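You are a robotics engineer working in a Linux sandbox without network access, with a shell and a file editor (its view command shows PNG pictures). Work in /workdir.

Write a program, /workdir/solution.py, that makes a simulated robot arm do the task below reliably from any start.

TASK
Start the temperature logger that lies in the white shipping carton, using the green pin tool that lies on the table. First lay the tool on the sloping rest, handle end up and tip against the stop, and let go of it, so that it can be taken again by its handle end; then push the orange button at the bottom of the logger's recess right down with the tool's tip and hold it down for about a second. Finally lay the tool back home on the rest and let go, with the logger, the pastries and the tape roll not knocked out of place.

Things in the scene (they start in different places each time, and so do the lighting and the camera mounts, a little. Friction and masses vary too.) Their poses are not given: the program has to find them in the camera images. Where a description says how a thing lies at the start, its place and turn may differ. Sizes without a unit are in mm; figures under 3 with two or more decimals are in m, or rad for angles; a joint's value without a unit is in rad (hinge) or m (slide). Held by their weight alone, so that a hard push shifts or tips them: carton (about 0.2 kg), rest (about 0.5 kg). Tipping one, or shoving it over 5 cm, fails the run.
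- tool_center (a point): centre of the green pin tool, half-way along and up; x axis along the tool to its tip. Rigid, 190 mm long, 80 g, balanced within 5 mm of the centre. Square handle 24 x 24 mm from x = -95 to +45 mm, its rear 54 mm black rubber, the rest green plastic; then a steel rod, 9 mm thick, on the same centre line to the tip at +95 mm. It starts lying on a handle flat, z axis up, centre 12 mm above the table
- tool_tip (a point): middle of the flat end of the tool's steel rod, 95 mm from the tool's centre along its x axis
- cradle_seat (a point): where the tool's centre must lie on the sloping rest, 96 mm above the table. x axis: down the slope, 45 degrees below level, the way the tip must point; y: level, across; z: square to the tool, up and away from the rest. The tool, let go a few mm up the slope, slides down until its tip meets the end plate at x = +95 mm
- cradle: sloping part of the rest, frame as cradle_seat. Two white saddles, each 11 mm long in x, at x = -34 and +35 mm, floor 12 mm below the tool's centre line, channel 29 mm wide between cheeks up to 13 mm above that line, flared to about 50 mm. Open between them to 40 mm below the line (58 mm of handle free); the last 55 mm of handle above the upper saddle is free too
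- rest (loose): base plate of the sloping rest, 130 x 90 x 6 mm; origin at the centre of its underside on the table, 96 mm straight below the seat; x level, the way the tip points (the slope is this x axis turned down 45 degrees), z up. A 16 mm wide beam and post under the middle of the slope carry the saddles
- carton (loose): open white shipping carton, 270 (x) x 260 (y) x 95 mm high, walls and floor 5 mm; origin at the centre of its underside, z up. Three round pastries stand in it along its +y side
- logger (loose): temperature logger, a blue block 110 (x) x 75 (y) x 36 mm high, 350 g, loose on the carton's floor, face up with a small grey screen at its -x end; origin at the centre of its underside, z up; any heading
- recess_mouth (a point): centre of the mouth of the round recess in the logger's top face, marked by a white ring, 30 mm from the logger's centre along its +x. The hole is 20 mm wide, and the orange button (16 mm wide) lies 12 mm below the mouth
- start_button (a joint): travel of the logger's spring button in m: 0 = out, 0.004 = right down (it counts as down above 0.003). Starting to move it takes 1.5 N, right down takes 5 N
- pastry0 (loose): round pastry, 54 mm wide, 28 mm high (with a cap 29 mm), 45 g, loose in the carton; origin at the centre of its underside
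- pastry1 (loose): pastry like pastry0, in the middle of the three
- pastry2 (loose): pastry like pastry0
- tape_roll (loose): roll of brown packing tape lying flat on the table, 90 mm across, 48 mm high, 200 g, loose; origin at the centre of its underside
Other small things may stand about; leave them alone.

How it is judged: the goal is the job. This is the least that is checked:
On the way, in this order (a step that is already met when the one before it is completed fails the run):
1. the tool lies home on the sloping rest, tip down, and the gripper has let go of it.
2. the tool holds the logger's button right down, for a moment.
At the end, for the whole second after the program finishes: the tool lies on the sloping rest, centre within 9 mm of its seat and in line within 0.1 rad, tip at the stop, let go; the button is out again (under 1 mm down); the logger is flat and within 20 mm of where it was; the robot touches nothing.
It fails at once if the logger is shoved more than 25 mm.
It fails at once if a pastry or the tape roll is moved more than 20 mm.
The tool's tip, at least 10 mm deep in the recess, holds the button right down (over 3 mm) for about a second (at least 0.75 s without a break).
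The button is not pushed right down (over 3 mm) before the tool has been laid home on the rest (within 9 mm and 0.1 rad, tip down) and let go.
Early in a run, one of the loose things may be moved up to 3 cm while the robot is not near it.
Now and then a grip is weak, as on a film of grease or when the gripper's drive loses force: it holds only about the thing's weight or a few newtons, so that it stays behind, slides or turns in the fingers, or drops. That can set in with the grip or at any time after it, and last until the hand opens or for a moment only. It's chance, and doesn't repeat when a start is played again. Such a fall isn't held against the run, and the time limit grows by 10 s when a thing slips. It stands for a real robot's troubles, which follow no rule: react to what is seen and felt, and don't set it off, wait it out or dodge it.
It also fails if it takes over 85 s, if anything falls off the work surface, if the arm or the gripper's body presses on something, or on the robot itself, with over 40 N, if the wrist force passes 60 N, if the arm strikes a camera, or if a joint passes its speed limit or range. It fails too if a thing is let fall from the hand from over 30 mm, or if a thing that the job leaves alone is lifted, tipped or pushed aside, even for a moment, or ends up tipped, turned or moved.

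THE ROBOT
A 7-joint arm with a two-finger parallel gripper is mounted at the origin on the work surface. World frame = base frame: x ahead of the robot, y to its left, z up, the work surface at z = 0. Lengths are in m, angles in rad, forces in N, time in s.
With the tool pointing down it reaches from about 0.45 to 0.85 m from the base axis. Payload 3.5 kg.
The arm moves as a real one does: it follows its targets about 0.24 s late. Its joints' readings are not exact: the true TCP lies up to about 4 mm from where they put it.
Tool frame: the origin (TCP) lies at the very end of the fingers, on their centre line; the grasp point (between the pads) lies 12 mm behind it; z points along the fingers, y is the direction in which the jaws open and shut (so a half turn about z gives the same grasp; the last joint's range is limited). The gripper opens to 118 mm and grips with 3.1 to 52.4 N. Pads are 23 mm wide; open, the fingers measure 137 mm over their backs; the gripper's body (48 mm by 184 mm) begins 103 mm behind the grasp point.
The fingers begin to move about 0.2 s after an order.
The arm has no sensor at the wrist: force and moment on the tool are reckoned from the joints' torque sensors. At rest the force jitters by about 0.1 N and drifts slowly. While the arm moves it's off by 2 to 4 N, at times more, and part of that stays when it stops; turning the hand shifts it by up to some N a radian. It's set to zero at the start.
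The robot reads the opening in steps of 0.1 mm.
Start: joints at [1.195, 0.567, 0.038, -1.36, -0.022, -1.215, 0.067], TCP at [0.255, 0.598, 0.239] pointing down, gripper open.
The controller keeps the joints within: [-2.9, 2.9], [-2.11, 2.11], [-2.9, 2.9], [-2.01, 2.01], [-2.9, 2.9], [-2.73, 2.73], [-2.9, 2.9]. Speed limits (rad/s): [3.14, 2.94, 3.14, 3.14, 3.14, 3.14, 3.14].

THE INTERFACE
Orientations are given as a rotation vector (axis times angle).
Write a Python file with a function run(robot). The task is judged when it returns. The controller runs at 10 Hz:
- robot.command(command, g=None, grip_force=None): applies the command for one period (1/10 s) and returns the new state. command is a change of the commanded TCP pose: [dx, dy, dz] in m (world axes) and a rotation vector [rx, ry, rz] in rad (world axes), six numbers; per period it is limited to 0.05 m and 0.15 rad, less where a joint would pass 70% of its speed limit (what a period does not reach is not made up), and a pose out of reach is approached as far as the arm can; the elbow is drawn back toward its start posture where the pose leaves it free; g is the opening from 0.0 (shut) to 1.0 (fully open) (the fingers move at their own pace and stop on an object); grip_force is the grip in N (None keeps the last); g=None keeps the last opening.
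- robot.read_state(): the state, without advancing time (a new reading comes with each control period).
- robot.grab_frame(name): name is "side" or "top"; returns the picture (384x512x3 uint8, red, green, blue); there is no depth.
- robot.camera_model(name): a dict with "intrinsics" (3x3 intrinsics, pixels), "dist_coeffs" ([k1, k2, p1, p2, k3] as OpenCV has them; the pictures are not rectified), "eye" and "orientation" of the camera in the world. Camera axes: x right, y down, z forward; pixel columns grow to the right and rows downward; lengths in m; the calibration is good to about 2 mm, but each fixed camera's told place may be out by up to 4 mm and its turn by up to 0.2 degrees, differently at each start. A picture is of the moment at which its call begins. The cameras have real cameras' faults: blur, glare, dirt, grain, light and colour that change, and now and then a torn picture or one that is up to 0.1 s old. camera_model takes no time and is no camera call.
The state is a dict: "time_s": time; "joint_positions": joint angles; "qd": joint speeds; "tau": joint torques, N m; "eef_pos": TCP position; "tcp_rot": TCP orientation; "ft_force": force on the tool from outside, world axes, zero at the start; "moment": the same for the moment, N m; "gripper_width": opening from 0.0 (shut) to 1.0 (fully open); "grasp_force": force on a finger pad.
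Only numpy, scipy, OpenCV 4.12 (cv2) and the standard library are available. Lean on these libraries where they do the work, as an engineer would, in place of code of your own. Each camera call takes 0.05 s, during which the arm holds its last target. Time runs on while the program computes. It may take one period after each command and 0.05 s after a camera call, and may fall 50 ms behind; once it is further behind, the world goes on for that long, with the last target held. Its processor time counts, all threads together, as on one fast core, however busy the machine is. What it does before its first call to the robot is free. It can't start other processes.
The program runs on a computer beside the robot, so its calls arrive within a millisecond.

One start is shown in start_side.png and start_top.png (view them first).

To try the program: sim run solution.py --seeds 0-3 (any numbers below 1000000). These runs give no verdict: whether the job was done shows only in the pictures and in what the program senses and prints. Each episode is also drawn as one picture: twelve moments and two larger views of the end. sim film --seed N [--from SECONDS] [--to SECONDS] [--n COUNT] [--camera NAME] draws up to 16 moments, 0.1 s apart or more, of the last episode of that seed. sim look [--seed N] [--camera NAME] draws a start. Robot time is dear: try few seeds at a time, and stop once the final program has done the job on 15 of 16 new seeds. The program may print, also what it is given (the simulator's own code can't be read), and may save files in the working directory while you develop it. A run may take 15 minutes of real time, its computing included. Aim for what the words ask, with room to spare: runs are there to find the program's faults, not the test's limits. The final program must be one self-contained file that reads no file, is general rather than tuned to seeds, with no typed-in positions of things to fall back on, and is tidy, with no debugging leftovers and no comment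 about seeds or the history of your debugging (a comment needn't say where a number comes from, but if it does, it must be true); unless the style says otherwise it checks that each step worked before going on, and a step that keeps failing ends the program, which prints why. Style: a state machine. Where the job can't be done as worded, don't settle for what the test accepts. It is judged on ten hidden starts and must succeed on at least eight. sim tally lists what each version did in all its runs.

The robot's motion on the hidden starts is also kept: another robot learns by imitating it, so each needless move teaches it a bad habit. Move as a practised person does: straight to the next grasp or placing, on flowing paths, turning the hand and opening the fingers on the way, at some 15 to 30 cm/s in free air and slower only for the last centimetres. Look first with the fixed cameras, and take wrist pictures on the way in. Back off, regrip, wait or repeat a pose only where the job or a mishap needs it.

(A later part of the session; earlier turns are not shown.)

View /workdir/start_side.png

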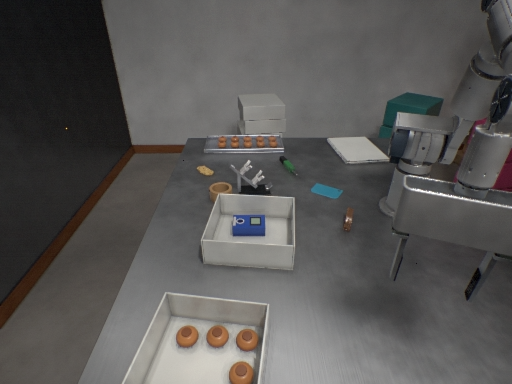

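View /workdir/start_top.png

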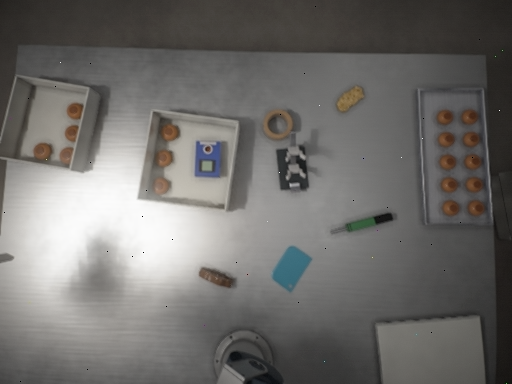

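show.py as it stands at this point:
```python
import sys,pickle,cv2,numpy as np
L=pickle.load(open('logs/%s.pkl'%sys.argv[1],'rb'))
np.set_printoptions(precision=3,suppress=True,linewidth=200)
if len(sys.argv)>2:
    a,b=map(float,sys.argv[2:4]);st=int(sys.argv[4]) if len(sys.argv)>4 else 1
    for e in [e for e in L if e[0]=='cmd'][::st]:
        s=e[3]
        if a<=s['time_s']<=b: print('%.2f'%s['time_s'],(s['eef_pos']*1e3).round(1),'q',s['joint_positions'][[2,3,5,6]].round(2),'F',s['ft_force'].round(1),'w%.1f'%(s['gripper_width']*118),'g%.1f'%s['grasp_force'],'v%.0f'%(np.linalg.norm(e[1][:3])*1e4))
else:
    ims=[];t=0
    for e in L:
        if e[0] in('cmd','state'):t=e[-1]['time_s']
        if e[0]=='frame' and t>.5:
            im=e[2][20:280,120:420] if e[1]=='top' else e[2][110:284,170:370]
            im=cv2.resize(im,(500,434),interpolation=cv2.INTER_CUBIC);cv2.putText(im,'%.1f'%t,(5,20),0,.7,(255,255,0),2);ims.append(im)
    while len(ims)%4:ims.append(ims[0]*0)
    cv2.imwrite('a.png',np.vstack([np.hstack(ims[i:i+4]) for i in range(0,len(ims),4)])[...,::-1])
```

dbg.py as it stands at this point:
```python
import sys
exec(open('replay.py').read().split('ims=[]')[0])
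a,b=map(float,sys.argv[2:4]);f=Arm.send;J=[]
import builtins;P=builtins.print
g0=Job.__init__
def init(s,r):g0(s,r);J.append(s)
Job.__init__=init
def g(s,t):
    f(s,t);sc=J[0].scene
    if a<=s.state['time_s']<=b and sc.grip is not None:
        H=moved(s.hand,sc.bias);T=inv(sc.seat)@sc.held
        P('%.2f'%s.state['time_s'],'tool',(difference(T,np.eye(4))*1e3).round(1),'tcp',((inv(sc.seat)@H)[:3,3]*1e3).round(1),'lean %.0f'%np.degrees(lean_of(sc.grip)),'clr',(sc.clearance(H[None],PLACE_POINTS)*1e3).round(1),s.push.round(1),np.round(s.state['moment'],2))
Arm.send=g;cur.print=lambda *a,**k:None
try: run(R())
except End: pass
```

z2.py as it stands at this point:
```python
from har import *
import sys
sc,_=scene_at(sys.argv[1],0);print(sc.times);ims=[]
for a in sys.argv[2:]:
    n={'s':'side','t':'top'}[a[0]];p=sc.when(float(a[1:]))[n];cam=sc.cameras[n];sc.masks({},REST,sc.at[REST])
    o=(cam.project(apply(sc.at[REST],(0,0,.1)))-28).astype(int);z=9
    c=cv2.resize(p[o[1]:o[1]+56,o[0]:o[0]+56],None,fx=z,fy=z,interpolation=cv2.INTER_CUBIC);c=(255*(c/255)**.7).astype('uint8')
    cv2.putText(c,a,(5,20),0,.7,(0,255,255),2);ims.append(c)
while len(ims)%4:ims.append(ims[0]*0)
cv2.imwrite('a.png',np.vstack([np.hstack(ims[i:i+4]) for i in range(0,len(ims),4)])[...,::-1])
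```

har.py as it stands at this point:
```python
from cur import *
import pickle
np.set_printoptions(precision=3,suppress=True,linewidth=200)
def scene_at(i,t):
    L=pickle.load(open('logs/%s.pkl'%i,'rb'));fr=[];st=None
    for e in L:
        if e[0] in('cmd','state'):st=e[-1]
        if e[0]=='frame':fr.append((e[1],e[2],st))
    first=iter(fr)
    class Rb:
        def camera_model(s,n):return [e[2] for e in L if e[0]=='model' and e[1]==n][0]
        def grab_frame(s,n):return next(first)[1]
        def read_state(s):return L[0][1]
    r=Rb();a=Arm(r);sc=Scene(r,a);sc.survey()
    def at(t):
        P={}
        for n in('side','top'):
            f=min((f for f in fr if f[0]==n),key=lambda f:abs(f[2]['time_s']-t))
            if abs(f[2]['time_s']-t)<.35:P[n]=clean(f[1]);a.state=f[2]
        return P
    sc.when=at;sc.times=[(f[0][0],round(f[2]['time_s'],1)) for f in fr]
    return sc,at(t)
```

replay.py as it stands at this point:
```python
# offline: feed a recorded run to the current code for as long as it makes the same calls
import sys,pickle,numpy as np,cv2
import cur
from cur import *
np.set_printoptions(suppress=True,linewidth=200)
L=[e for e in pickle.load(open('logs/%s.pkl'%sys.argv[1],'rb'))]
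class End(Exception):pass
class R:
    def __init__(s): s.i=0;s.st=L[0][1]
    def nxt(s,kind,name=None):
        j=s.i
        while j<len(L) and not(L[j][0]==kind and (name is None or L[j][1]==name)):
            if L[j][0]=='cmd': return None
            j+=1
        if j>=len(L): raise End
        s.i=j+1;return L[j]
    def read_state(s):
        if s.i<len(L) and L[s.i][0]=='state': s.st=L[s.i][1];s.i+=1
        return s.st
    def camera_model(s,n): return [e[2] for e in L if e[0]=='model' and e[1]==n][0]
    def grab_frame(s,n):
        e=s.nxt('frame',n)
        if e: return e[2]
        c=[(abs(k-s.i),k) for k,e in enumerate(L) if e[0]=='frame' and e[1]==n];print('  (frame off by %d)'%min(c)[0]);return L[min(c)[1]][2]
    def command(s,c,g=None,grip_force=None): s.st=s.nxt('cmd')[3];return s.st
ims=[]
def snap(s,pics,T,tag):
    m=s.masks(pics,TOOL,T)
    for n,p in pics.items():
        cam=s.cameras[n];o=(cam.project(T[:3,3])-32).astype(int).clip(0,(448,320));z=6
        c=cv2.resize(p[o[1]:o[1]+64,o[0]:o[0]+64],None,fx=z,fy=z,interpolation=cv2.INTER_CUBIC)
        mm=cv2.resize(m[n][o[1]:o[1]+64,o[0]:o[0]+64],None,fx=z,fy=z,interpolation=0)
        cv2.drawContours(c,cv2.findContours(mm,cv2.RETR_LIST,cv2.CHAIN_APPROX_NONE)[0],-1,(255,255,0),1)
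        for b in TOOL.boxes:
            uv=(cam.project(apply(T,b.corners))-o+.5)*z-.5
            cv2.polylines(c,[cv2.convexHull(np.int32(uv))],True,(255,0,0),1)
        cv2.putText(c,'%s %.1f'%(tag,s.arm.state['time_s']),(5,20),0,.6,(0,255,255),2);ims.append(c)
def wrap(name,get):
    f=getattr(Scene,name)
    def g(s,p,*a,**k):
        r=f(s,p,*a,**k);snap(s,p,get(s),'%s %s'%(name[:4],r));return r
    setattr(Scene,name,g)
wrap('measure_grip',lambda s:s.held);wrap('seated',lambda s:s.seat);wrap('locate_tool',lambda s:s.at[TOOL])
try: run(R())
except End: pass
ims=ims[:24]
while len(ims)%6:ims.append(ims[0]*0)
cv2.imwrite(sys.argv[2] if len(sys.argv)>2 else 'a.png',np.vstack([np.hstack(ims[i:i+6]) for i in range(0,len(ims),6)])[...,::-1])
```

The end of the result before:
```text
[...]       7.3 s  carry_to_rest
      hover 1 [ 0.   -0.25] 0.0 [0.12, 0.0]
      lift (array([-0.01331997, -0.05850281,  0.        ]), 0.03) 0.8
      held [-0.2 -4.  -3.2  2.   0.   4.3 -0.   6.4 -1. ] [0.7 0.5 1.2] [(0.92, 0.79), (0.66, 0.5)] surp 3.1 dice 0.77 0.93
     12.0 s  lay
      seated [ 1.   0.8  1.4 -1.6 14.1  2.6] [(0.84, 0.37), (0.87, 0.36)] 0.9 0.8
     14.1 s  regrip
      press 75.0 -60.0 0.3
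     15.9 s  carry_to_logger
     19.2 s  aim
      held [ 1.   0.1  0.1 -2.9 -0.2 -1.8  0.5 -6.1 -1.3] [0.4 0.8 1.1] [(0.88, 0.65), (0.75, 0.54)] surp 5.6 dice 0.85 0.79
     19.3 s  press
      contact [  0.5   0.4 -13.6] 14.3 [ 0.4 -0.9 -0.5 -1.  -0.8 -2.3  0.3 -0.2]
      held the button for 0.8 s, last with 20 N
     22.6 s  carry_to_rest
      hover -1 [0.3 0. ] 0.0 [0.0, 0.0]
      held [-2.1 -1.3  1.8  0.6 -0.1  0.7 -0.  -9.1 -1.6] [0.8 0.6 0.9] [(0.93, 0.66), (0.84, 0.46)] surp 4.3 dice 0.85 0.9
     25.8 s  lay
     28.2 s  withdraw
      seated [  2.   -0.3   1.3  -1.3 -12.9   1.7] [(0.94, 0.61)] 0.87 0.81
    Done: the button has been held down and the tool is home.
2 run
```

```bash
cd /workdir; export OPENBLAS_NUM_THREADS=1; python show.py 90193 6.4 8.2; python dbg.py 62423 13.5 15|grep -v frame; python show.py 62423 14 15;python replay.py 62423 a.png | grep -E "track|patch|s  " | head -60; python -c "
import cv2;a=cv2.imread('a.png');cv2.imwrite('b.png',np.vstack([a[384:768],a[-768:]]) if (np:=__import__('numpy')) else 0)"; python z2.py 62423 s9.3 s12.6 s14.3 s15 t0 t10.9 t12.6 t18.3
```

View /workdir/b.png

View /workdir/a.png

```text
6.44 [ 534.4 -298.2   13. ] q [ 0.02 -1.37 -1.21  0.75] F [-5.5 -0.1 -0.5] w39.6 g0.0 v0
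6.54 [ 534.3 -298.    12.5] q [ 0.02 -1.37 -1.2   0.75] F [-6.4 -3.1  7.2] w23.7 g37.6 v0
6.88 [ 534.3 -298.    12.5] q [ 0.04 -1.37 -1.2   0.76] F [-7.  -4.9 25. ] w23.7 g37.6 v99
6.98 [ 534.3 -298.1   12.5] q [ 0.04 -1.37 -1.2   0.76] F [-5.4  1.7 21.5] w23.7 g37.6 v105
7.08 [ 534.3 -298.    12.6] q [ 0.05 -1.37 -1.2   0.77] F [-4.7  0.4  6.2] w23.7 g37.6 v0
7.18 [ 534.3 -298.    12.6] q [ 0.06 -1.37 -1.2   0.77] F [-4.5 -3.1  6.5] w23.7 g37.6 v0
7.61 [ 534.3 -296.4   14.7] q [ 0.08 -1.38 -1.19  0.78] F [-7.1  0.6 -2.8] w23.7 g37.6 v34
7.71 [ 533.9 -297.3   15.2] q [ 0.08 -1.38 -1.19  0.79] F [-7.5  0.5 -2.5] w23.7 g37.6 v100
7.81 [ 532.1 -300.6   15.1] q [ 0.09 -1.38 -1.19  0.79] F [-5.4  2.  -3.8] w23.7 g37.6 v157
7.91 [ 531.1 -310.1   19.3] q [ 0.09 -1.36 -1.21  0.79] F [-6.   0.5 -2.6] w23.7 g37.6 v162
8.06 [ 528.2 -329.9   23.7] q [ 0.1  -1.33 -1.24  0.79] F [-5.3  1.3 -2.3] w23.7 g37.6 v142
8.16 [ 525.1 -340.1   24.6] q [ 0.11 -1.31 -1.25  0.8 ] F [-6.3  1.2 -2.9] w23.7 g37.6 v63
13.57 tool [ -16.3   -4.5   36.3 -329.7    5.3  -32.2] tcp [-0.7 -6.  32.9] lean 35 clr [17.4] [-2.5 -0.8 -1.2] [-0.12 -0.23 -0.4 ]
13.67 tool [ -10.6   -4.7   30.5 -316.3    2.6  -16.8] tcp [ 5.  -6.  27.1] lean 35 clr [17.6] [-4.3 -1.9 -1.5] [ 0.14 -0.46 -0.7 ]
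13.77 tool [  -8.1   -3.4   26.3 -308.1    2.1   -7.6] tcp [ 7.6 -4.5 22.8] lean 35 clr [13.4] [-4.4 -1.1 -2.3] [ 0.15 -0.42 -0.64]
13.87 tool [  -5.5   -1.6   22.8 -304.    -0.    -4.3] tcp [10.2 -2.7 19.4] lean 35 clr [9.9] [-3.8  0.3 -1.6] [-0.17 -0.41 -0.47]
13.97 tool [  -1.9   -0.6   19.5 -303.3   -4.9   -3.7] tcp [13.7 -1.6 16.2] lean 35 clr [6.2] [-4.2 -1.2 -0.3] [-0.13 -0.45 -0.54]
14.07 tool [  -2.6    1.    15.3 -302.2   -4.    -2.3] tcp [13.1 -0.  11.9] lean 35 clr [6.8] [-4.3 -0.6 -2. ] [-0.02 -0.47 -0.6 ]
14.17 tool [  -3.9    2.2   12.1 -301.4   -2.2   -1.1] tcp [11.8  1.2  8.7] lean 35 clr [8.1] [-5.3 -0.8 -1.5] [ 0.04 -0.51 -0.67]
14.27 tool [  -4.4    2.7   10.4 -301.2   -1.8   -0.8] tcp [11.3  1.8  7. ] lean 35 clr [8.7] [-5.8 -0.7 -0.3] [ 0.42 -0.1  -0.54]
14.37 tool [  -5.2    3.5    8.7 -300.     0.2   -0.1] tcp [10.5  2.5  5.3] lean 35 clr [9.5] [-6.4 -0.7  8.5] [ 0.25 -0.14 -0.4 ]
14.07 [560.4   2.8  90.8] q [ 0.09 -1.85 -0.7  -0.73] F [-4.3 -0.6 -2. ] w23.8 g37.9 v8
14.17 [563.7   2.1  89.4] q [ 0.09 -1.84 -0.7  -0.73] F [-5.3 -0.8 -1.5] w23.8 g38.3 v25
14.27 [565.4   1.8  88.6] q [ 0.09 -1.84 -0.7  -0.73] F [-5.8 -0.7 -0.3] w23.8 g39.8 v22
14.37 [567.2   1.3  87.9] q [ 0.09 -1.83 -0.7  -0.73] F [-6.4 -0.7  8.5] w23.8 g42.6 v1
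14.52 [568.5   1.1  87.6] q [ 0.09 -1.83 -0.7  -0.73] F [-8.2 -1.7 11.8] w24.0 g18.6 v35
14.62 [568.5   1.1  87.6] q [ 0.09 -1.83 -0.69 -0.73] F [-8.  -1.8 11.7] w24.0 g18.6 v40
14.72 [568.6   1.1  87.7] q [ 0.09 -1.83 -0.69 -0.73] F [-5.7  0.3  2.9] w38.3 g1.5 v5
14.82 [569.    1.   88.9] q [ 0.09 -1.83 -0.69 -0.73] F [-6.1  1.5  5.8] w60.4 g2.9 v0
14.92 [569.6   0.9  90.6] q [ 0.09 -1.83 -0.69 -0.73] F [-5.8  0.4  8.9] w81.9 g4.4 v0
  0.0 s  survey
  0.2 s  pick
  patch top 0.98 0.96 [0. 0.]
  track T ['top'] 0.87 0.87 458.0 [0. 0.]
  patch side 0.34 0.63 [-14. -21.]
  track R ['side'] [-13.2 -19.7] -0.012 True
  track T ['side'] 0.87 0.87 225.0 [0. 0.]
  patch side 0.41 0.46 [-1. -2.]
  6.2 s  carry_to_rest
  patch side 0.41 0.86 [-1. -2.]
  patch side 0.41 0.86 [-1. -2.]
  9.4 s  uncover
  patch side 0.41 0.86 [-1. -2.]
  patch top 1.0 0.95 [ 1. -1.]
  track R ['side', 'top'] [ 0.3 -1. ] 0.008 False
 10.9 s  assess
  patch side 0.42 0.86 [-1. -1.]
  patch top 1.0 0.95 [1. 0.]
 11.2 s  carry_to_rest
  patch side 0.42 0.86 [-1. -1.]
 12.7 s  lay
  patch side 0.29 0.69 [ 3. -0.]
 15.4 s  search
 15.7 s  stand_aside
  patch side 0.24 0.52 [ 3. -0.]
  patch side 1.0 1.0 [-0.  0.]
  patch top 1.0 1.0 [ 0. -0.]
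 18.4 s  pick
  patch side 0.26 0.62 [ 6. -7.]
  track R ['side'] [  5.6 -10.4] 0.105 True
 23.5 s  carry_to_rest
 23.5 s  set_down
 27.6 s  back_off
 28.5 s  assess
 28.8 s  search
  track T ['side', 'top'] 0.82 0.87 203.0 [-9.  0.]
 29.0 s  pick
  patch side 0.47 0.34 [-3.  3.]
 33.5 s  carry_to_rest
  patch side 0.47 0.7 [1. 3.]
  patch side 0.47 0.7 [1. 3.]
 37.0 s  uncover
  patch side 0.47 0.71 [1. 3.]
  patch top 1.0 0.81 [ 1. -1.]
  track R ['side', 'top'] [-0.1 -0.8] 0.009 False
 38.4 s  assess
  patch side 0.48 0.72 [1. 4.]
  patch top 1.0 0.81 [ 1. -1.]
 38.7 s  carry_to_rest
  patch side 0.48 0.7 [1. 4.]
 40.3 s  lay
  patch side 0.34 0.6 [1. 4.]
 42.6 s  regrip
  patch side 1.0 0.92 [-0.  0.]
  patch top 0.67 0.39 [ 0. -0.]
 44.4 s  carry_to_logger
 47.7 s  aim
  patch side 0.91 0.97 [-0.  0.]
  patch top 0.89 0.91 [ 0. -0.]
  patch side 0.93 0.97 [-0.  0.]
[('t', 0.0), ('t', 0.0), ('t', 0.0), ('s', 0.0), ('t', 3.1), ('s', 4.7), ('s', 5.8), ('t', 5.8), ('s', 6.2), ('t', 6.2), ('s', 6.7), ('s', 7.2), ('s', 7.6), ('s', 8.1), ('s', 9.1), ('t', 9.1), ('s', 9.2), ('t', 9.2), ('s', 10.8), ('t', 10.8), ('s', 11.1), ('t', 11.1), ('s', 11.8), ('s', 12.6), ('t', 12.6), ('s', 14.4), ('s', 15.0), ('t', 15.0), ('s', 15.1), ('t', 15.1), ('s', 15.3), ('t', 15.3), ('s', 15.6), ('t', 15.6), ('s', 18.3), ('t', 18.3), ('s', 23.1), ('t', 23.1), ('s', 23.4), ('t', 23.4), ('s', 28.9), ('t', 28.9), ('s', 33.1), ('t', 33.1), ('s', 33.4), ('t', 33.4), ('s', 34.0), ('s', 34.5), ('s', 34.9), ('s', 35.4), ('s', 36.4), ('t', 36.4), ('s', 36.5), ('t', 36.5), ('s', 38.3), ('t', 38.3), ('s', 38.6), ('t', 38.6), ('s', 39.3), ('s', 40.2), ('t', 40.2), ('s', 41.9), ('s', 42.5), ('t', 42.5), ('s', 43.9), ('t', 43.9), ('s', 44.8), ('s', 45.3), ('s', 45.7), ('s', 46.2), ('s', 46.6), ('s', 47.7), ('t', 47.7), ('s', 47.8), ('t', 47.8), ('s', 50.2), ('t', 50.2), ('s', 50.3), ('t', 50.3), ('s', 53.0), ('t', 53.0), ('s', 54.1), ('s', 54.6), ('s', 55.0), ('s', 55.5), ('s', 56.7), ('t', 56.7), ('s',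 56.8), ('t', 56.8), ('s', 58.7), ('s', 60.1), ('t', 60.1)]
```

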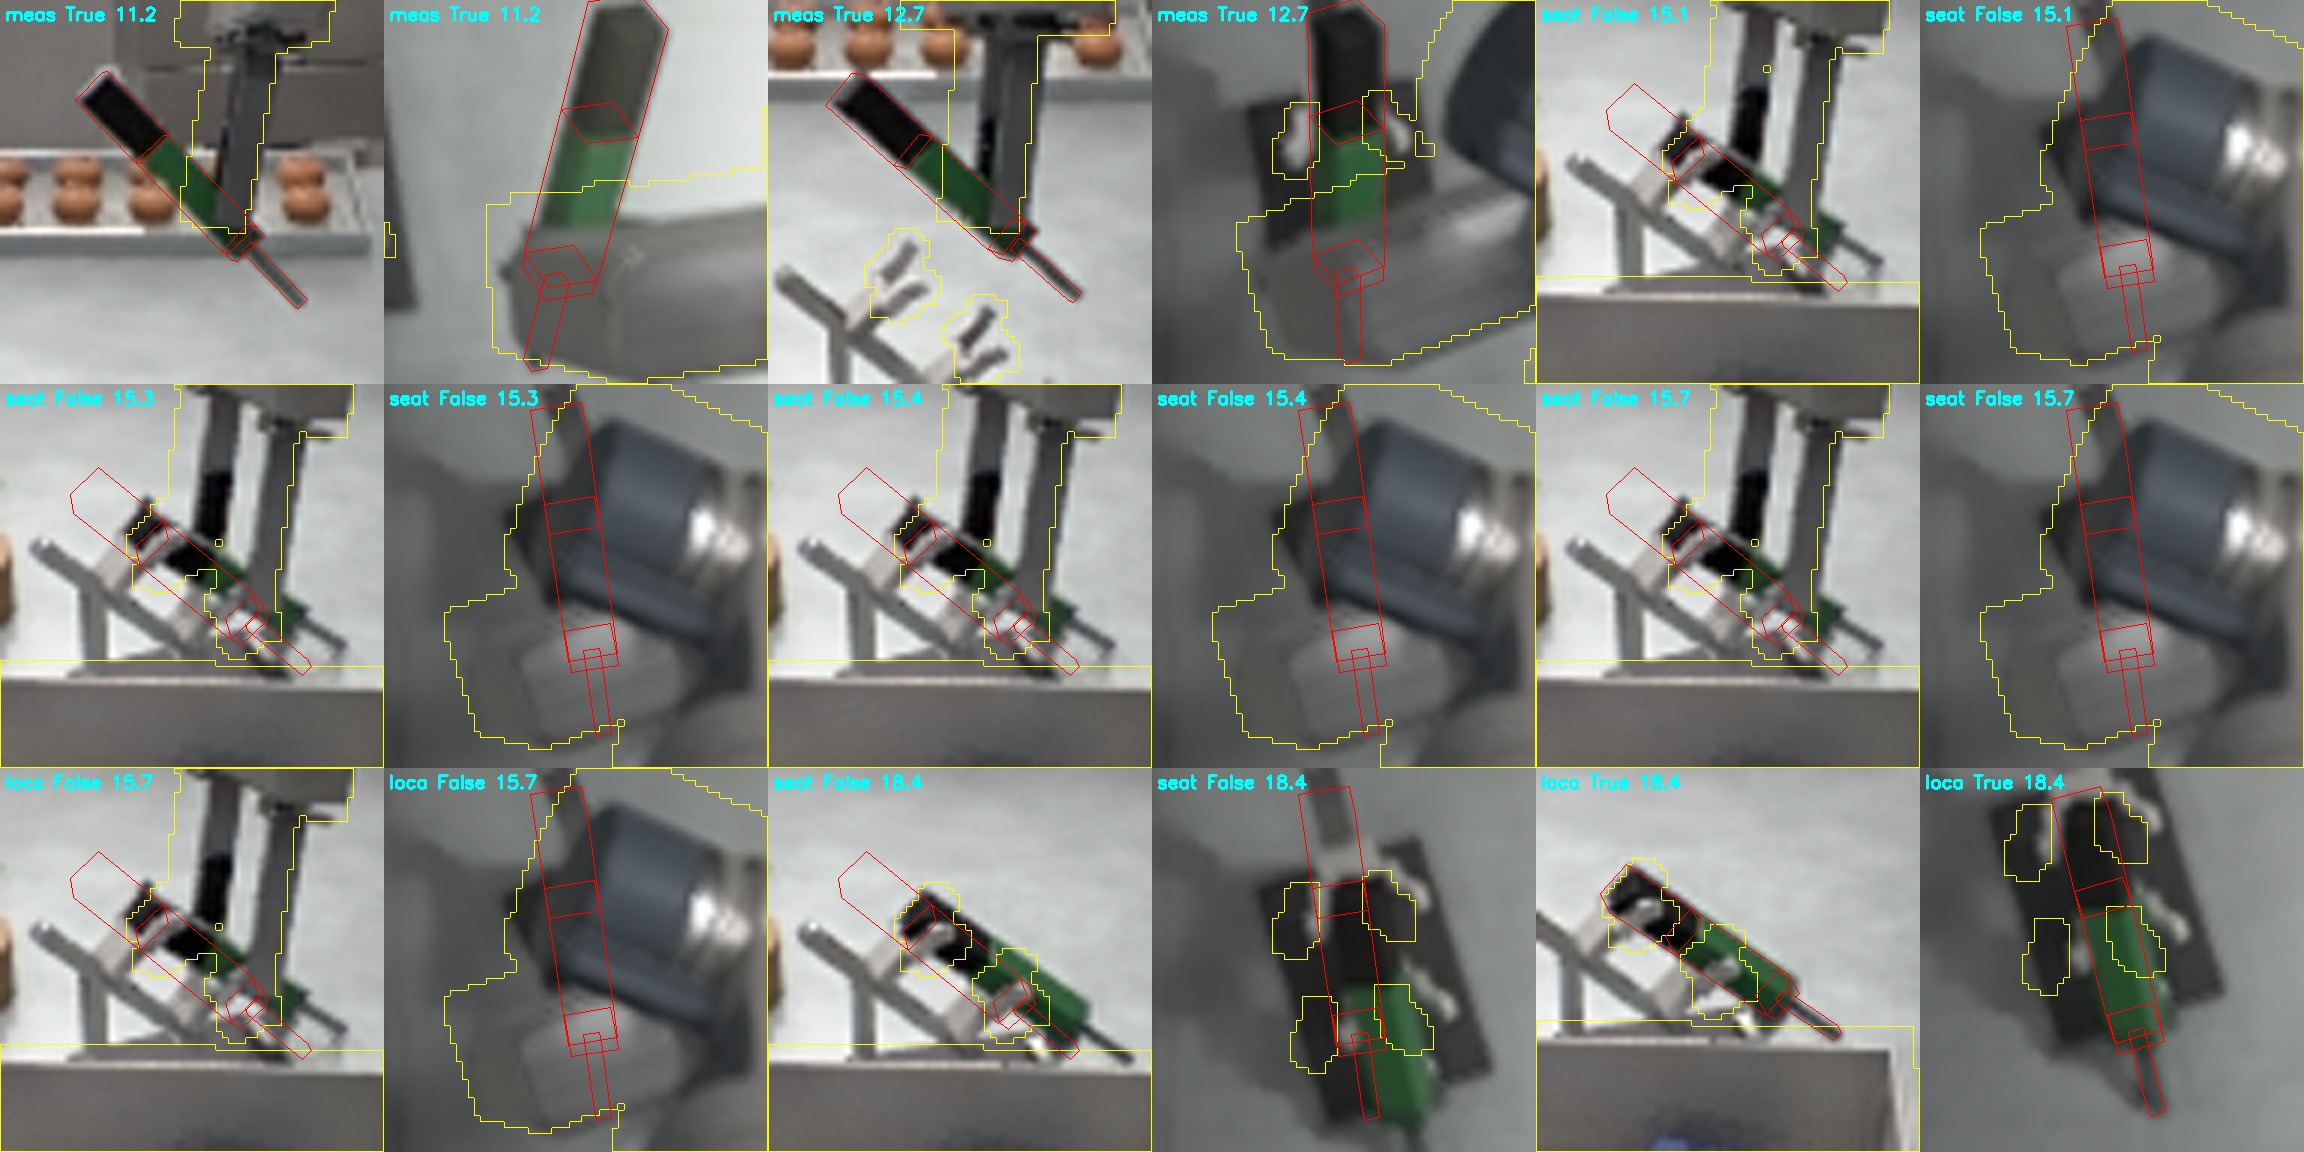

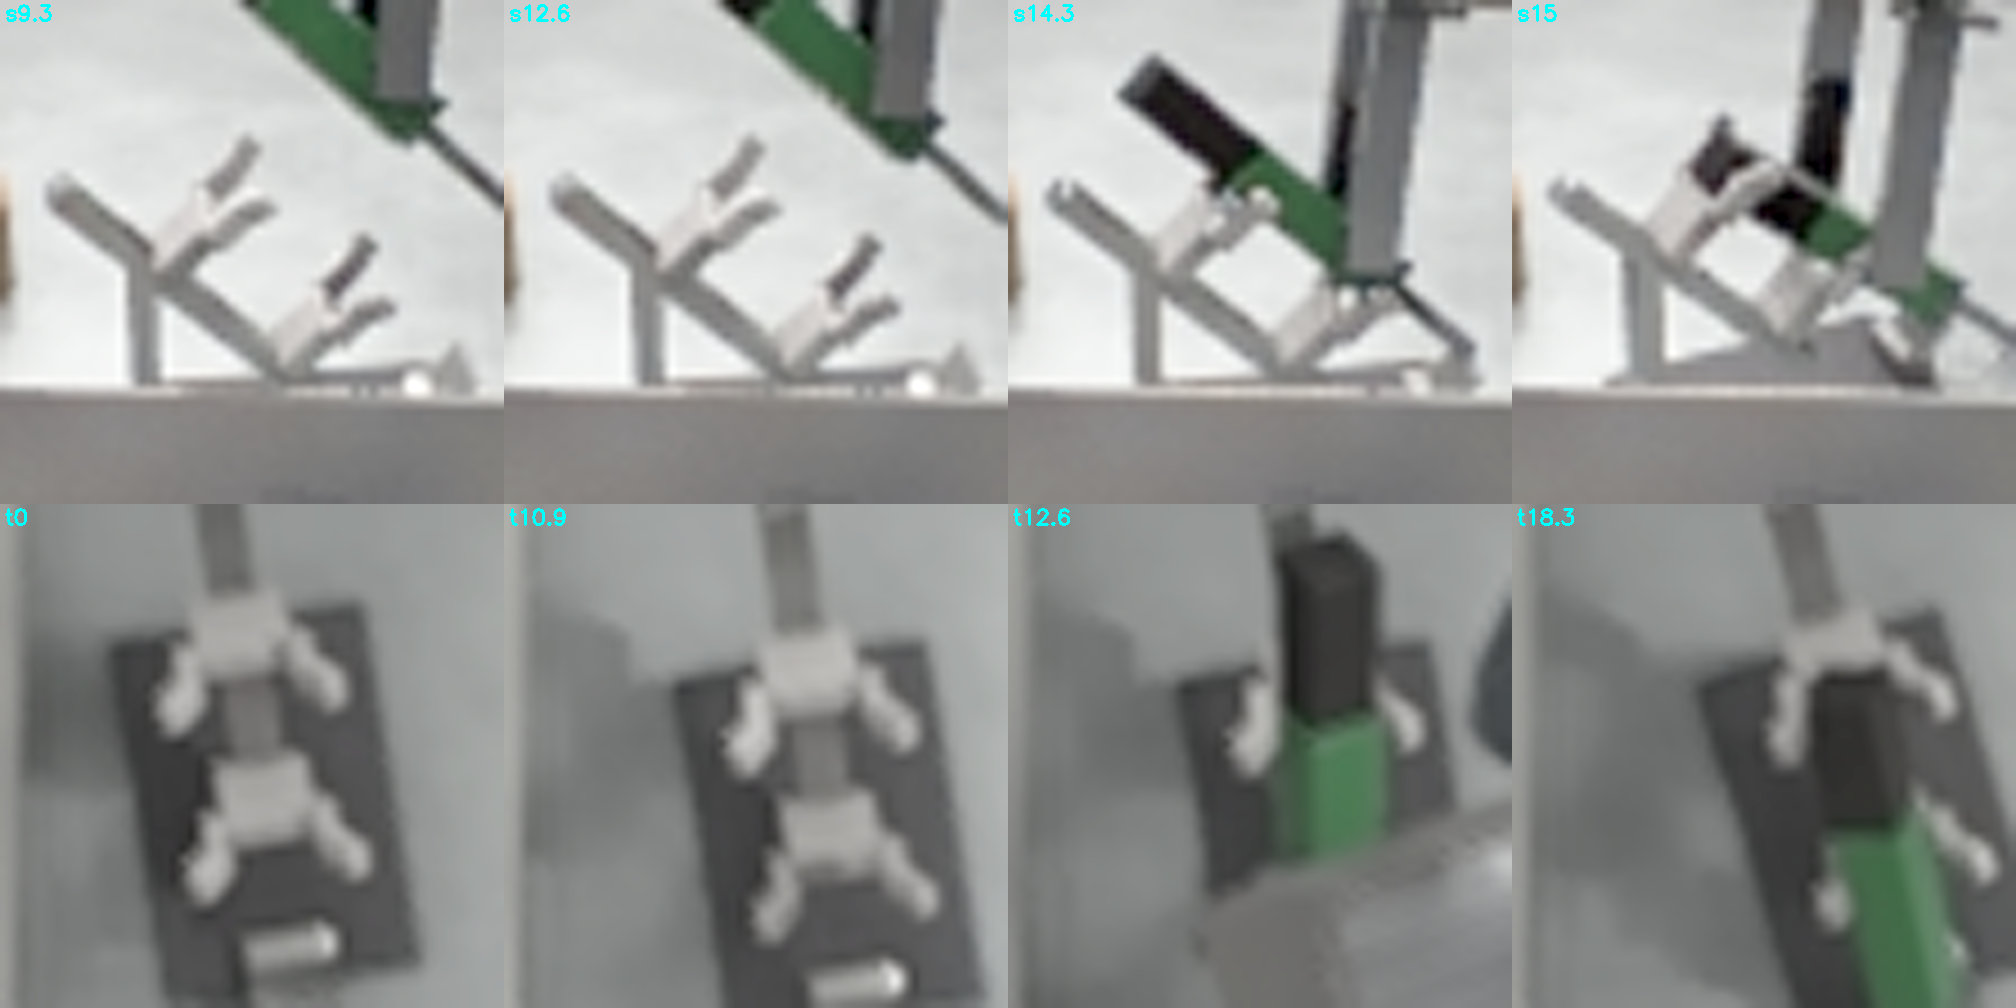

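```bash
cd /workdir; export OPENBLAS_NUM_THREADS=1; sed -i 's/^ims=\[\]$/ims=[];T0=float(sys.argv[3]) if len(sys.argv)>3 and sys.argv[0].endswith("replay.py") else 0/; s/^    m=s.masks(pics,TOOL,T)$/    if s.arm.state["time_s"]<T0:return\n&/' replay.py; python replay.py 62423 a.png 42 | grep -E "held|contact" | tail -12 | cut -c1-250;  python -c "
import cv2;a=cv2.imread('a.png');cv2.imwrite('b.png',a[:768])"; python show.py 62423 46.5 53 3; python - <<'E'
from har import *
sc,P=scene_at(62423,47.7);Q=sc.when(53.0);print(sc.top.eye,sc.side.eye,sc.mouth)
cv2.imwrite('a.png',np.hstack([cv2.resize(p[60:260,130:330],None,fx=4,fy=4,interpolation=cv2.INTER_CUBIC) for p in(P['top'],Q['side'])])[...,::-1])
E
```

View /workdir/b.png

View /workdir/a.png

```text
  held [-0.1  0.  -0.2 -2.4 -0.  -1.7  0.9 38.1  0.3] [ 0.5  0.1 -0.4 -1.7 -0.1 -0.6  1.1 22.8 -0.6] [0.6 0.5 0.9] [(0.57, 0.68), (0.26, 0.57)] surp 13.0 dice 0.84 0.82
  held [ -0.4   0.5   0.1  -0.1   0.   -1.8   1.3 -12.7  -0.5] [ -0.3   0.6  -0.2  -0.2   0.   -1.5   1.4 -13.3  -0.6] [0.6 0.6 1. ] [(0.31, 0.65), (0.68, 0.47)] surp 2.1 dice 0.79 0.79
  held [  0.2  -0.   -0.3 -21.    0.    6.5  -0.   -4.5   0.3] [ -2.1  -0.3   1.6 -12.7   0.2   1.5  -0.   -3.5   2.4] [0.7 1.5 1.7] [(0.72, 0.44)] surp 26.0 dice 0.61 0.73
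  held [-0.1 -0.2 -0.1  2.3  0.   2.7 -0.1 13.4  0.2] [-0.1 -0.3 -0.2  1.8  0.   2.6 -0.1 11.2  0.1] [0.7 1.5 1.6] [(0.71, 0.46)] surp 1.5 dice 0.74 0.72
  contact [ 0.   0.4 10.7] 15.0 [-1.7  0.3 -0.8 -1.2 -1.3 -1.3 -0.3 -0.6 14.7]
  held [-0.1  0.  -0.4 -0.6 -0.   0.5 -0.1 -7.5  0.5] [-0.2  0.  -0.5 -0.5 -0.   0.3 -0.1 -2.4  0.9] [0.7 1.4 1.5] [(0.69, 0.47)] surp 0.7 dice 0.8 0.79
  held [ 0.2 -0.2 -0.3 -0.4  0.   0.7 -0.1 -7.2  0.4] [ 0.1 -0.2 -0.2 -0.2  0.   0.3 -0.2 -3.8  0.7] [0.6 1.4 1.4] [(0.71, 0.46)] surp 0.7 dice 0.76 0.75
  contact [-0.1  9.7 -5.2] 8.7 [-2.9 -0.  -0.5 -0.2 -0.7 -0.4 -0.8 -0.4]
  held the button for 0.8 s, last with 15 N
  held [ -0.7  -2.5  -1.   12.6   0.   -5.9  -2.5 -27.    0.1] [-1.  -3.1 -4.7  7.8  0.3 -2.5 -3.2 -7.5  3.1] [0.8 0.5 0.9] [(0.37, 0.61), (0.8, 0.49)] surp 47.0 dice 0.77 0.86
  held [ 0.2 -0.1  0.1  0.6  0.  -0.   0.2 -9.9 -0.5] [ 0.2 -0.1  0.1  0.6  0.   0.   0.2 -9.1 -0.5] [0.7 0.4 1. ] [(0.37, 0.62), (0.84, 0.51)] surp 0.2 dice 0.87 0.87
Done: the button has been held down and the tool is home.
46.64 [591.2 171.  289.7] q [-0.29 -1.5  -1.09  1.08] F [-8.7  0.2 -0.8] w23.7 g38.0 v140
46.99 [579.7 212.7 288.6] q [-0.37 -1.54 -1.04  1.41] F [-8.6  1.8 -1.6] w23.7 g38.0 v160
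47.29 [577.6 219.7 250.3] q [-0.38 -1.59 -0.95  1.5 ] F [-7.7  2.1 -0.2] w23.7 g38.0 v54
47.59 [576.8 217.  227.8] q [-0.38 -1.63 -0.9   1.53] F [-8.1  1.  -0.1] w23.7 g38.0 v0
48.27 [576.1 218.8 223.2] q [-0.36 -1.64 -0.9   1.54] F [-9.6  2.  -1.4] w23.7 g38.0 v37
48.57 [577.6 217.4 215. ] q [-0.35 -1.65 -0.88  1.55] F [-8.5  1.5 -0.8] w23.7 g38.0 v50
48.87 [579.8 215.2 200.4] q [-0.34 -1.66 -0.85  1.56] F [-8.5  2.1 -1.3] w23.7 g38.0 v50
49.17 [582.2 213.1 187.2] q [-0.34 -1.67 -0.82  1.56] F [-10.6   3.7  14.7] w23.7 g38.0 v13
49.47 [584.3 212.9 186.8] q [-0.33 -1.67 -0.82  1.57] F [-12.6   3.1  18.5] w23.7 g38.1 v86
49.77 [581.2 212.2 206.5] q [-0.32 -1.66 -0.87  1.56] F [-9.4  0.8 -1.2] w23.7 g38.0 v7
50.07 [582.1 213.2 222.9] q [-0.31 -1.64 -0.9   1.55] F [-7.7  0.4 -3. ] w23.7 g38.0 v0
50.77 [582.4 213.4 224.8] q [-0.31 -1.64 -0.9   1.55] F [-7.6  0.7 -2.3] w23.7 g38.0 v37
51.07 [584.7 216.4 220.8] q [-0.3  -1.64 -0.89  1.57] F [-7.5  0.6 -0. ] w23.7 g38.0 v50
51.37 [583.7 216.7 202.3] q [-0.3  -1.66 -0.86  1.58] F [-8.2  1.2 -0.7] w23.7 g38.0 v43
51.67 [583.2 219.5 190.8] q [-0.3  -1.67 -0.84  1.6 ] F [-9.3  1.9 -0.4] w23.7 g38.0 v19
51.97 [582.8 221.  184.8] q [-0.3  -1.68 -0.83  1.61] F [-8.3  0.5  0.1] w23.7 g38.0 v20
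52.27 [582.6 221.6 178.7] q [-0.3  -1.68 -0.81  1.61] F [-8.2  1.8 -0.1] w23.7 g38.0 v18
52.57 [582.5 221.9 174.2] q [-0.3  -1.69 -0.8   1.62] F [-8.5 -0.2  0.7] w23.7 g38.0 v10
52.87 [582.4 222.2 171.4] q [-0.3  -1.69 -0.8   1.62] F [-9.2  0.7  8.2] w23.7 g38.0 v10
[0.436 0.007 1.226] [0.562 0.988 0.671] [0.575 0.222 0.041]
```

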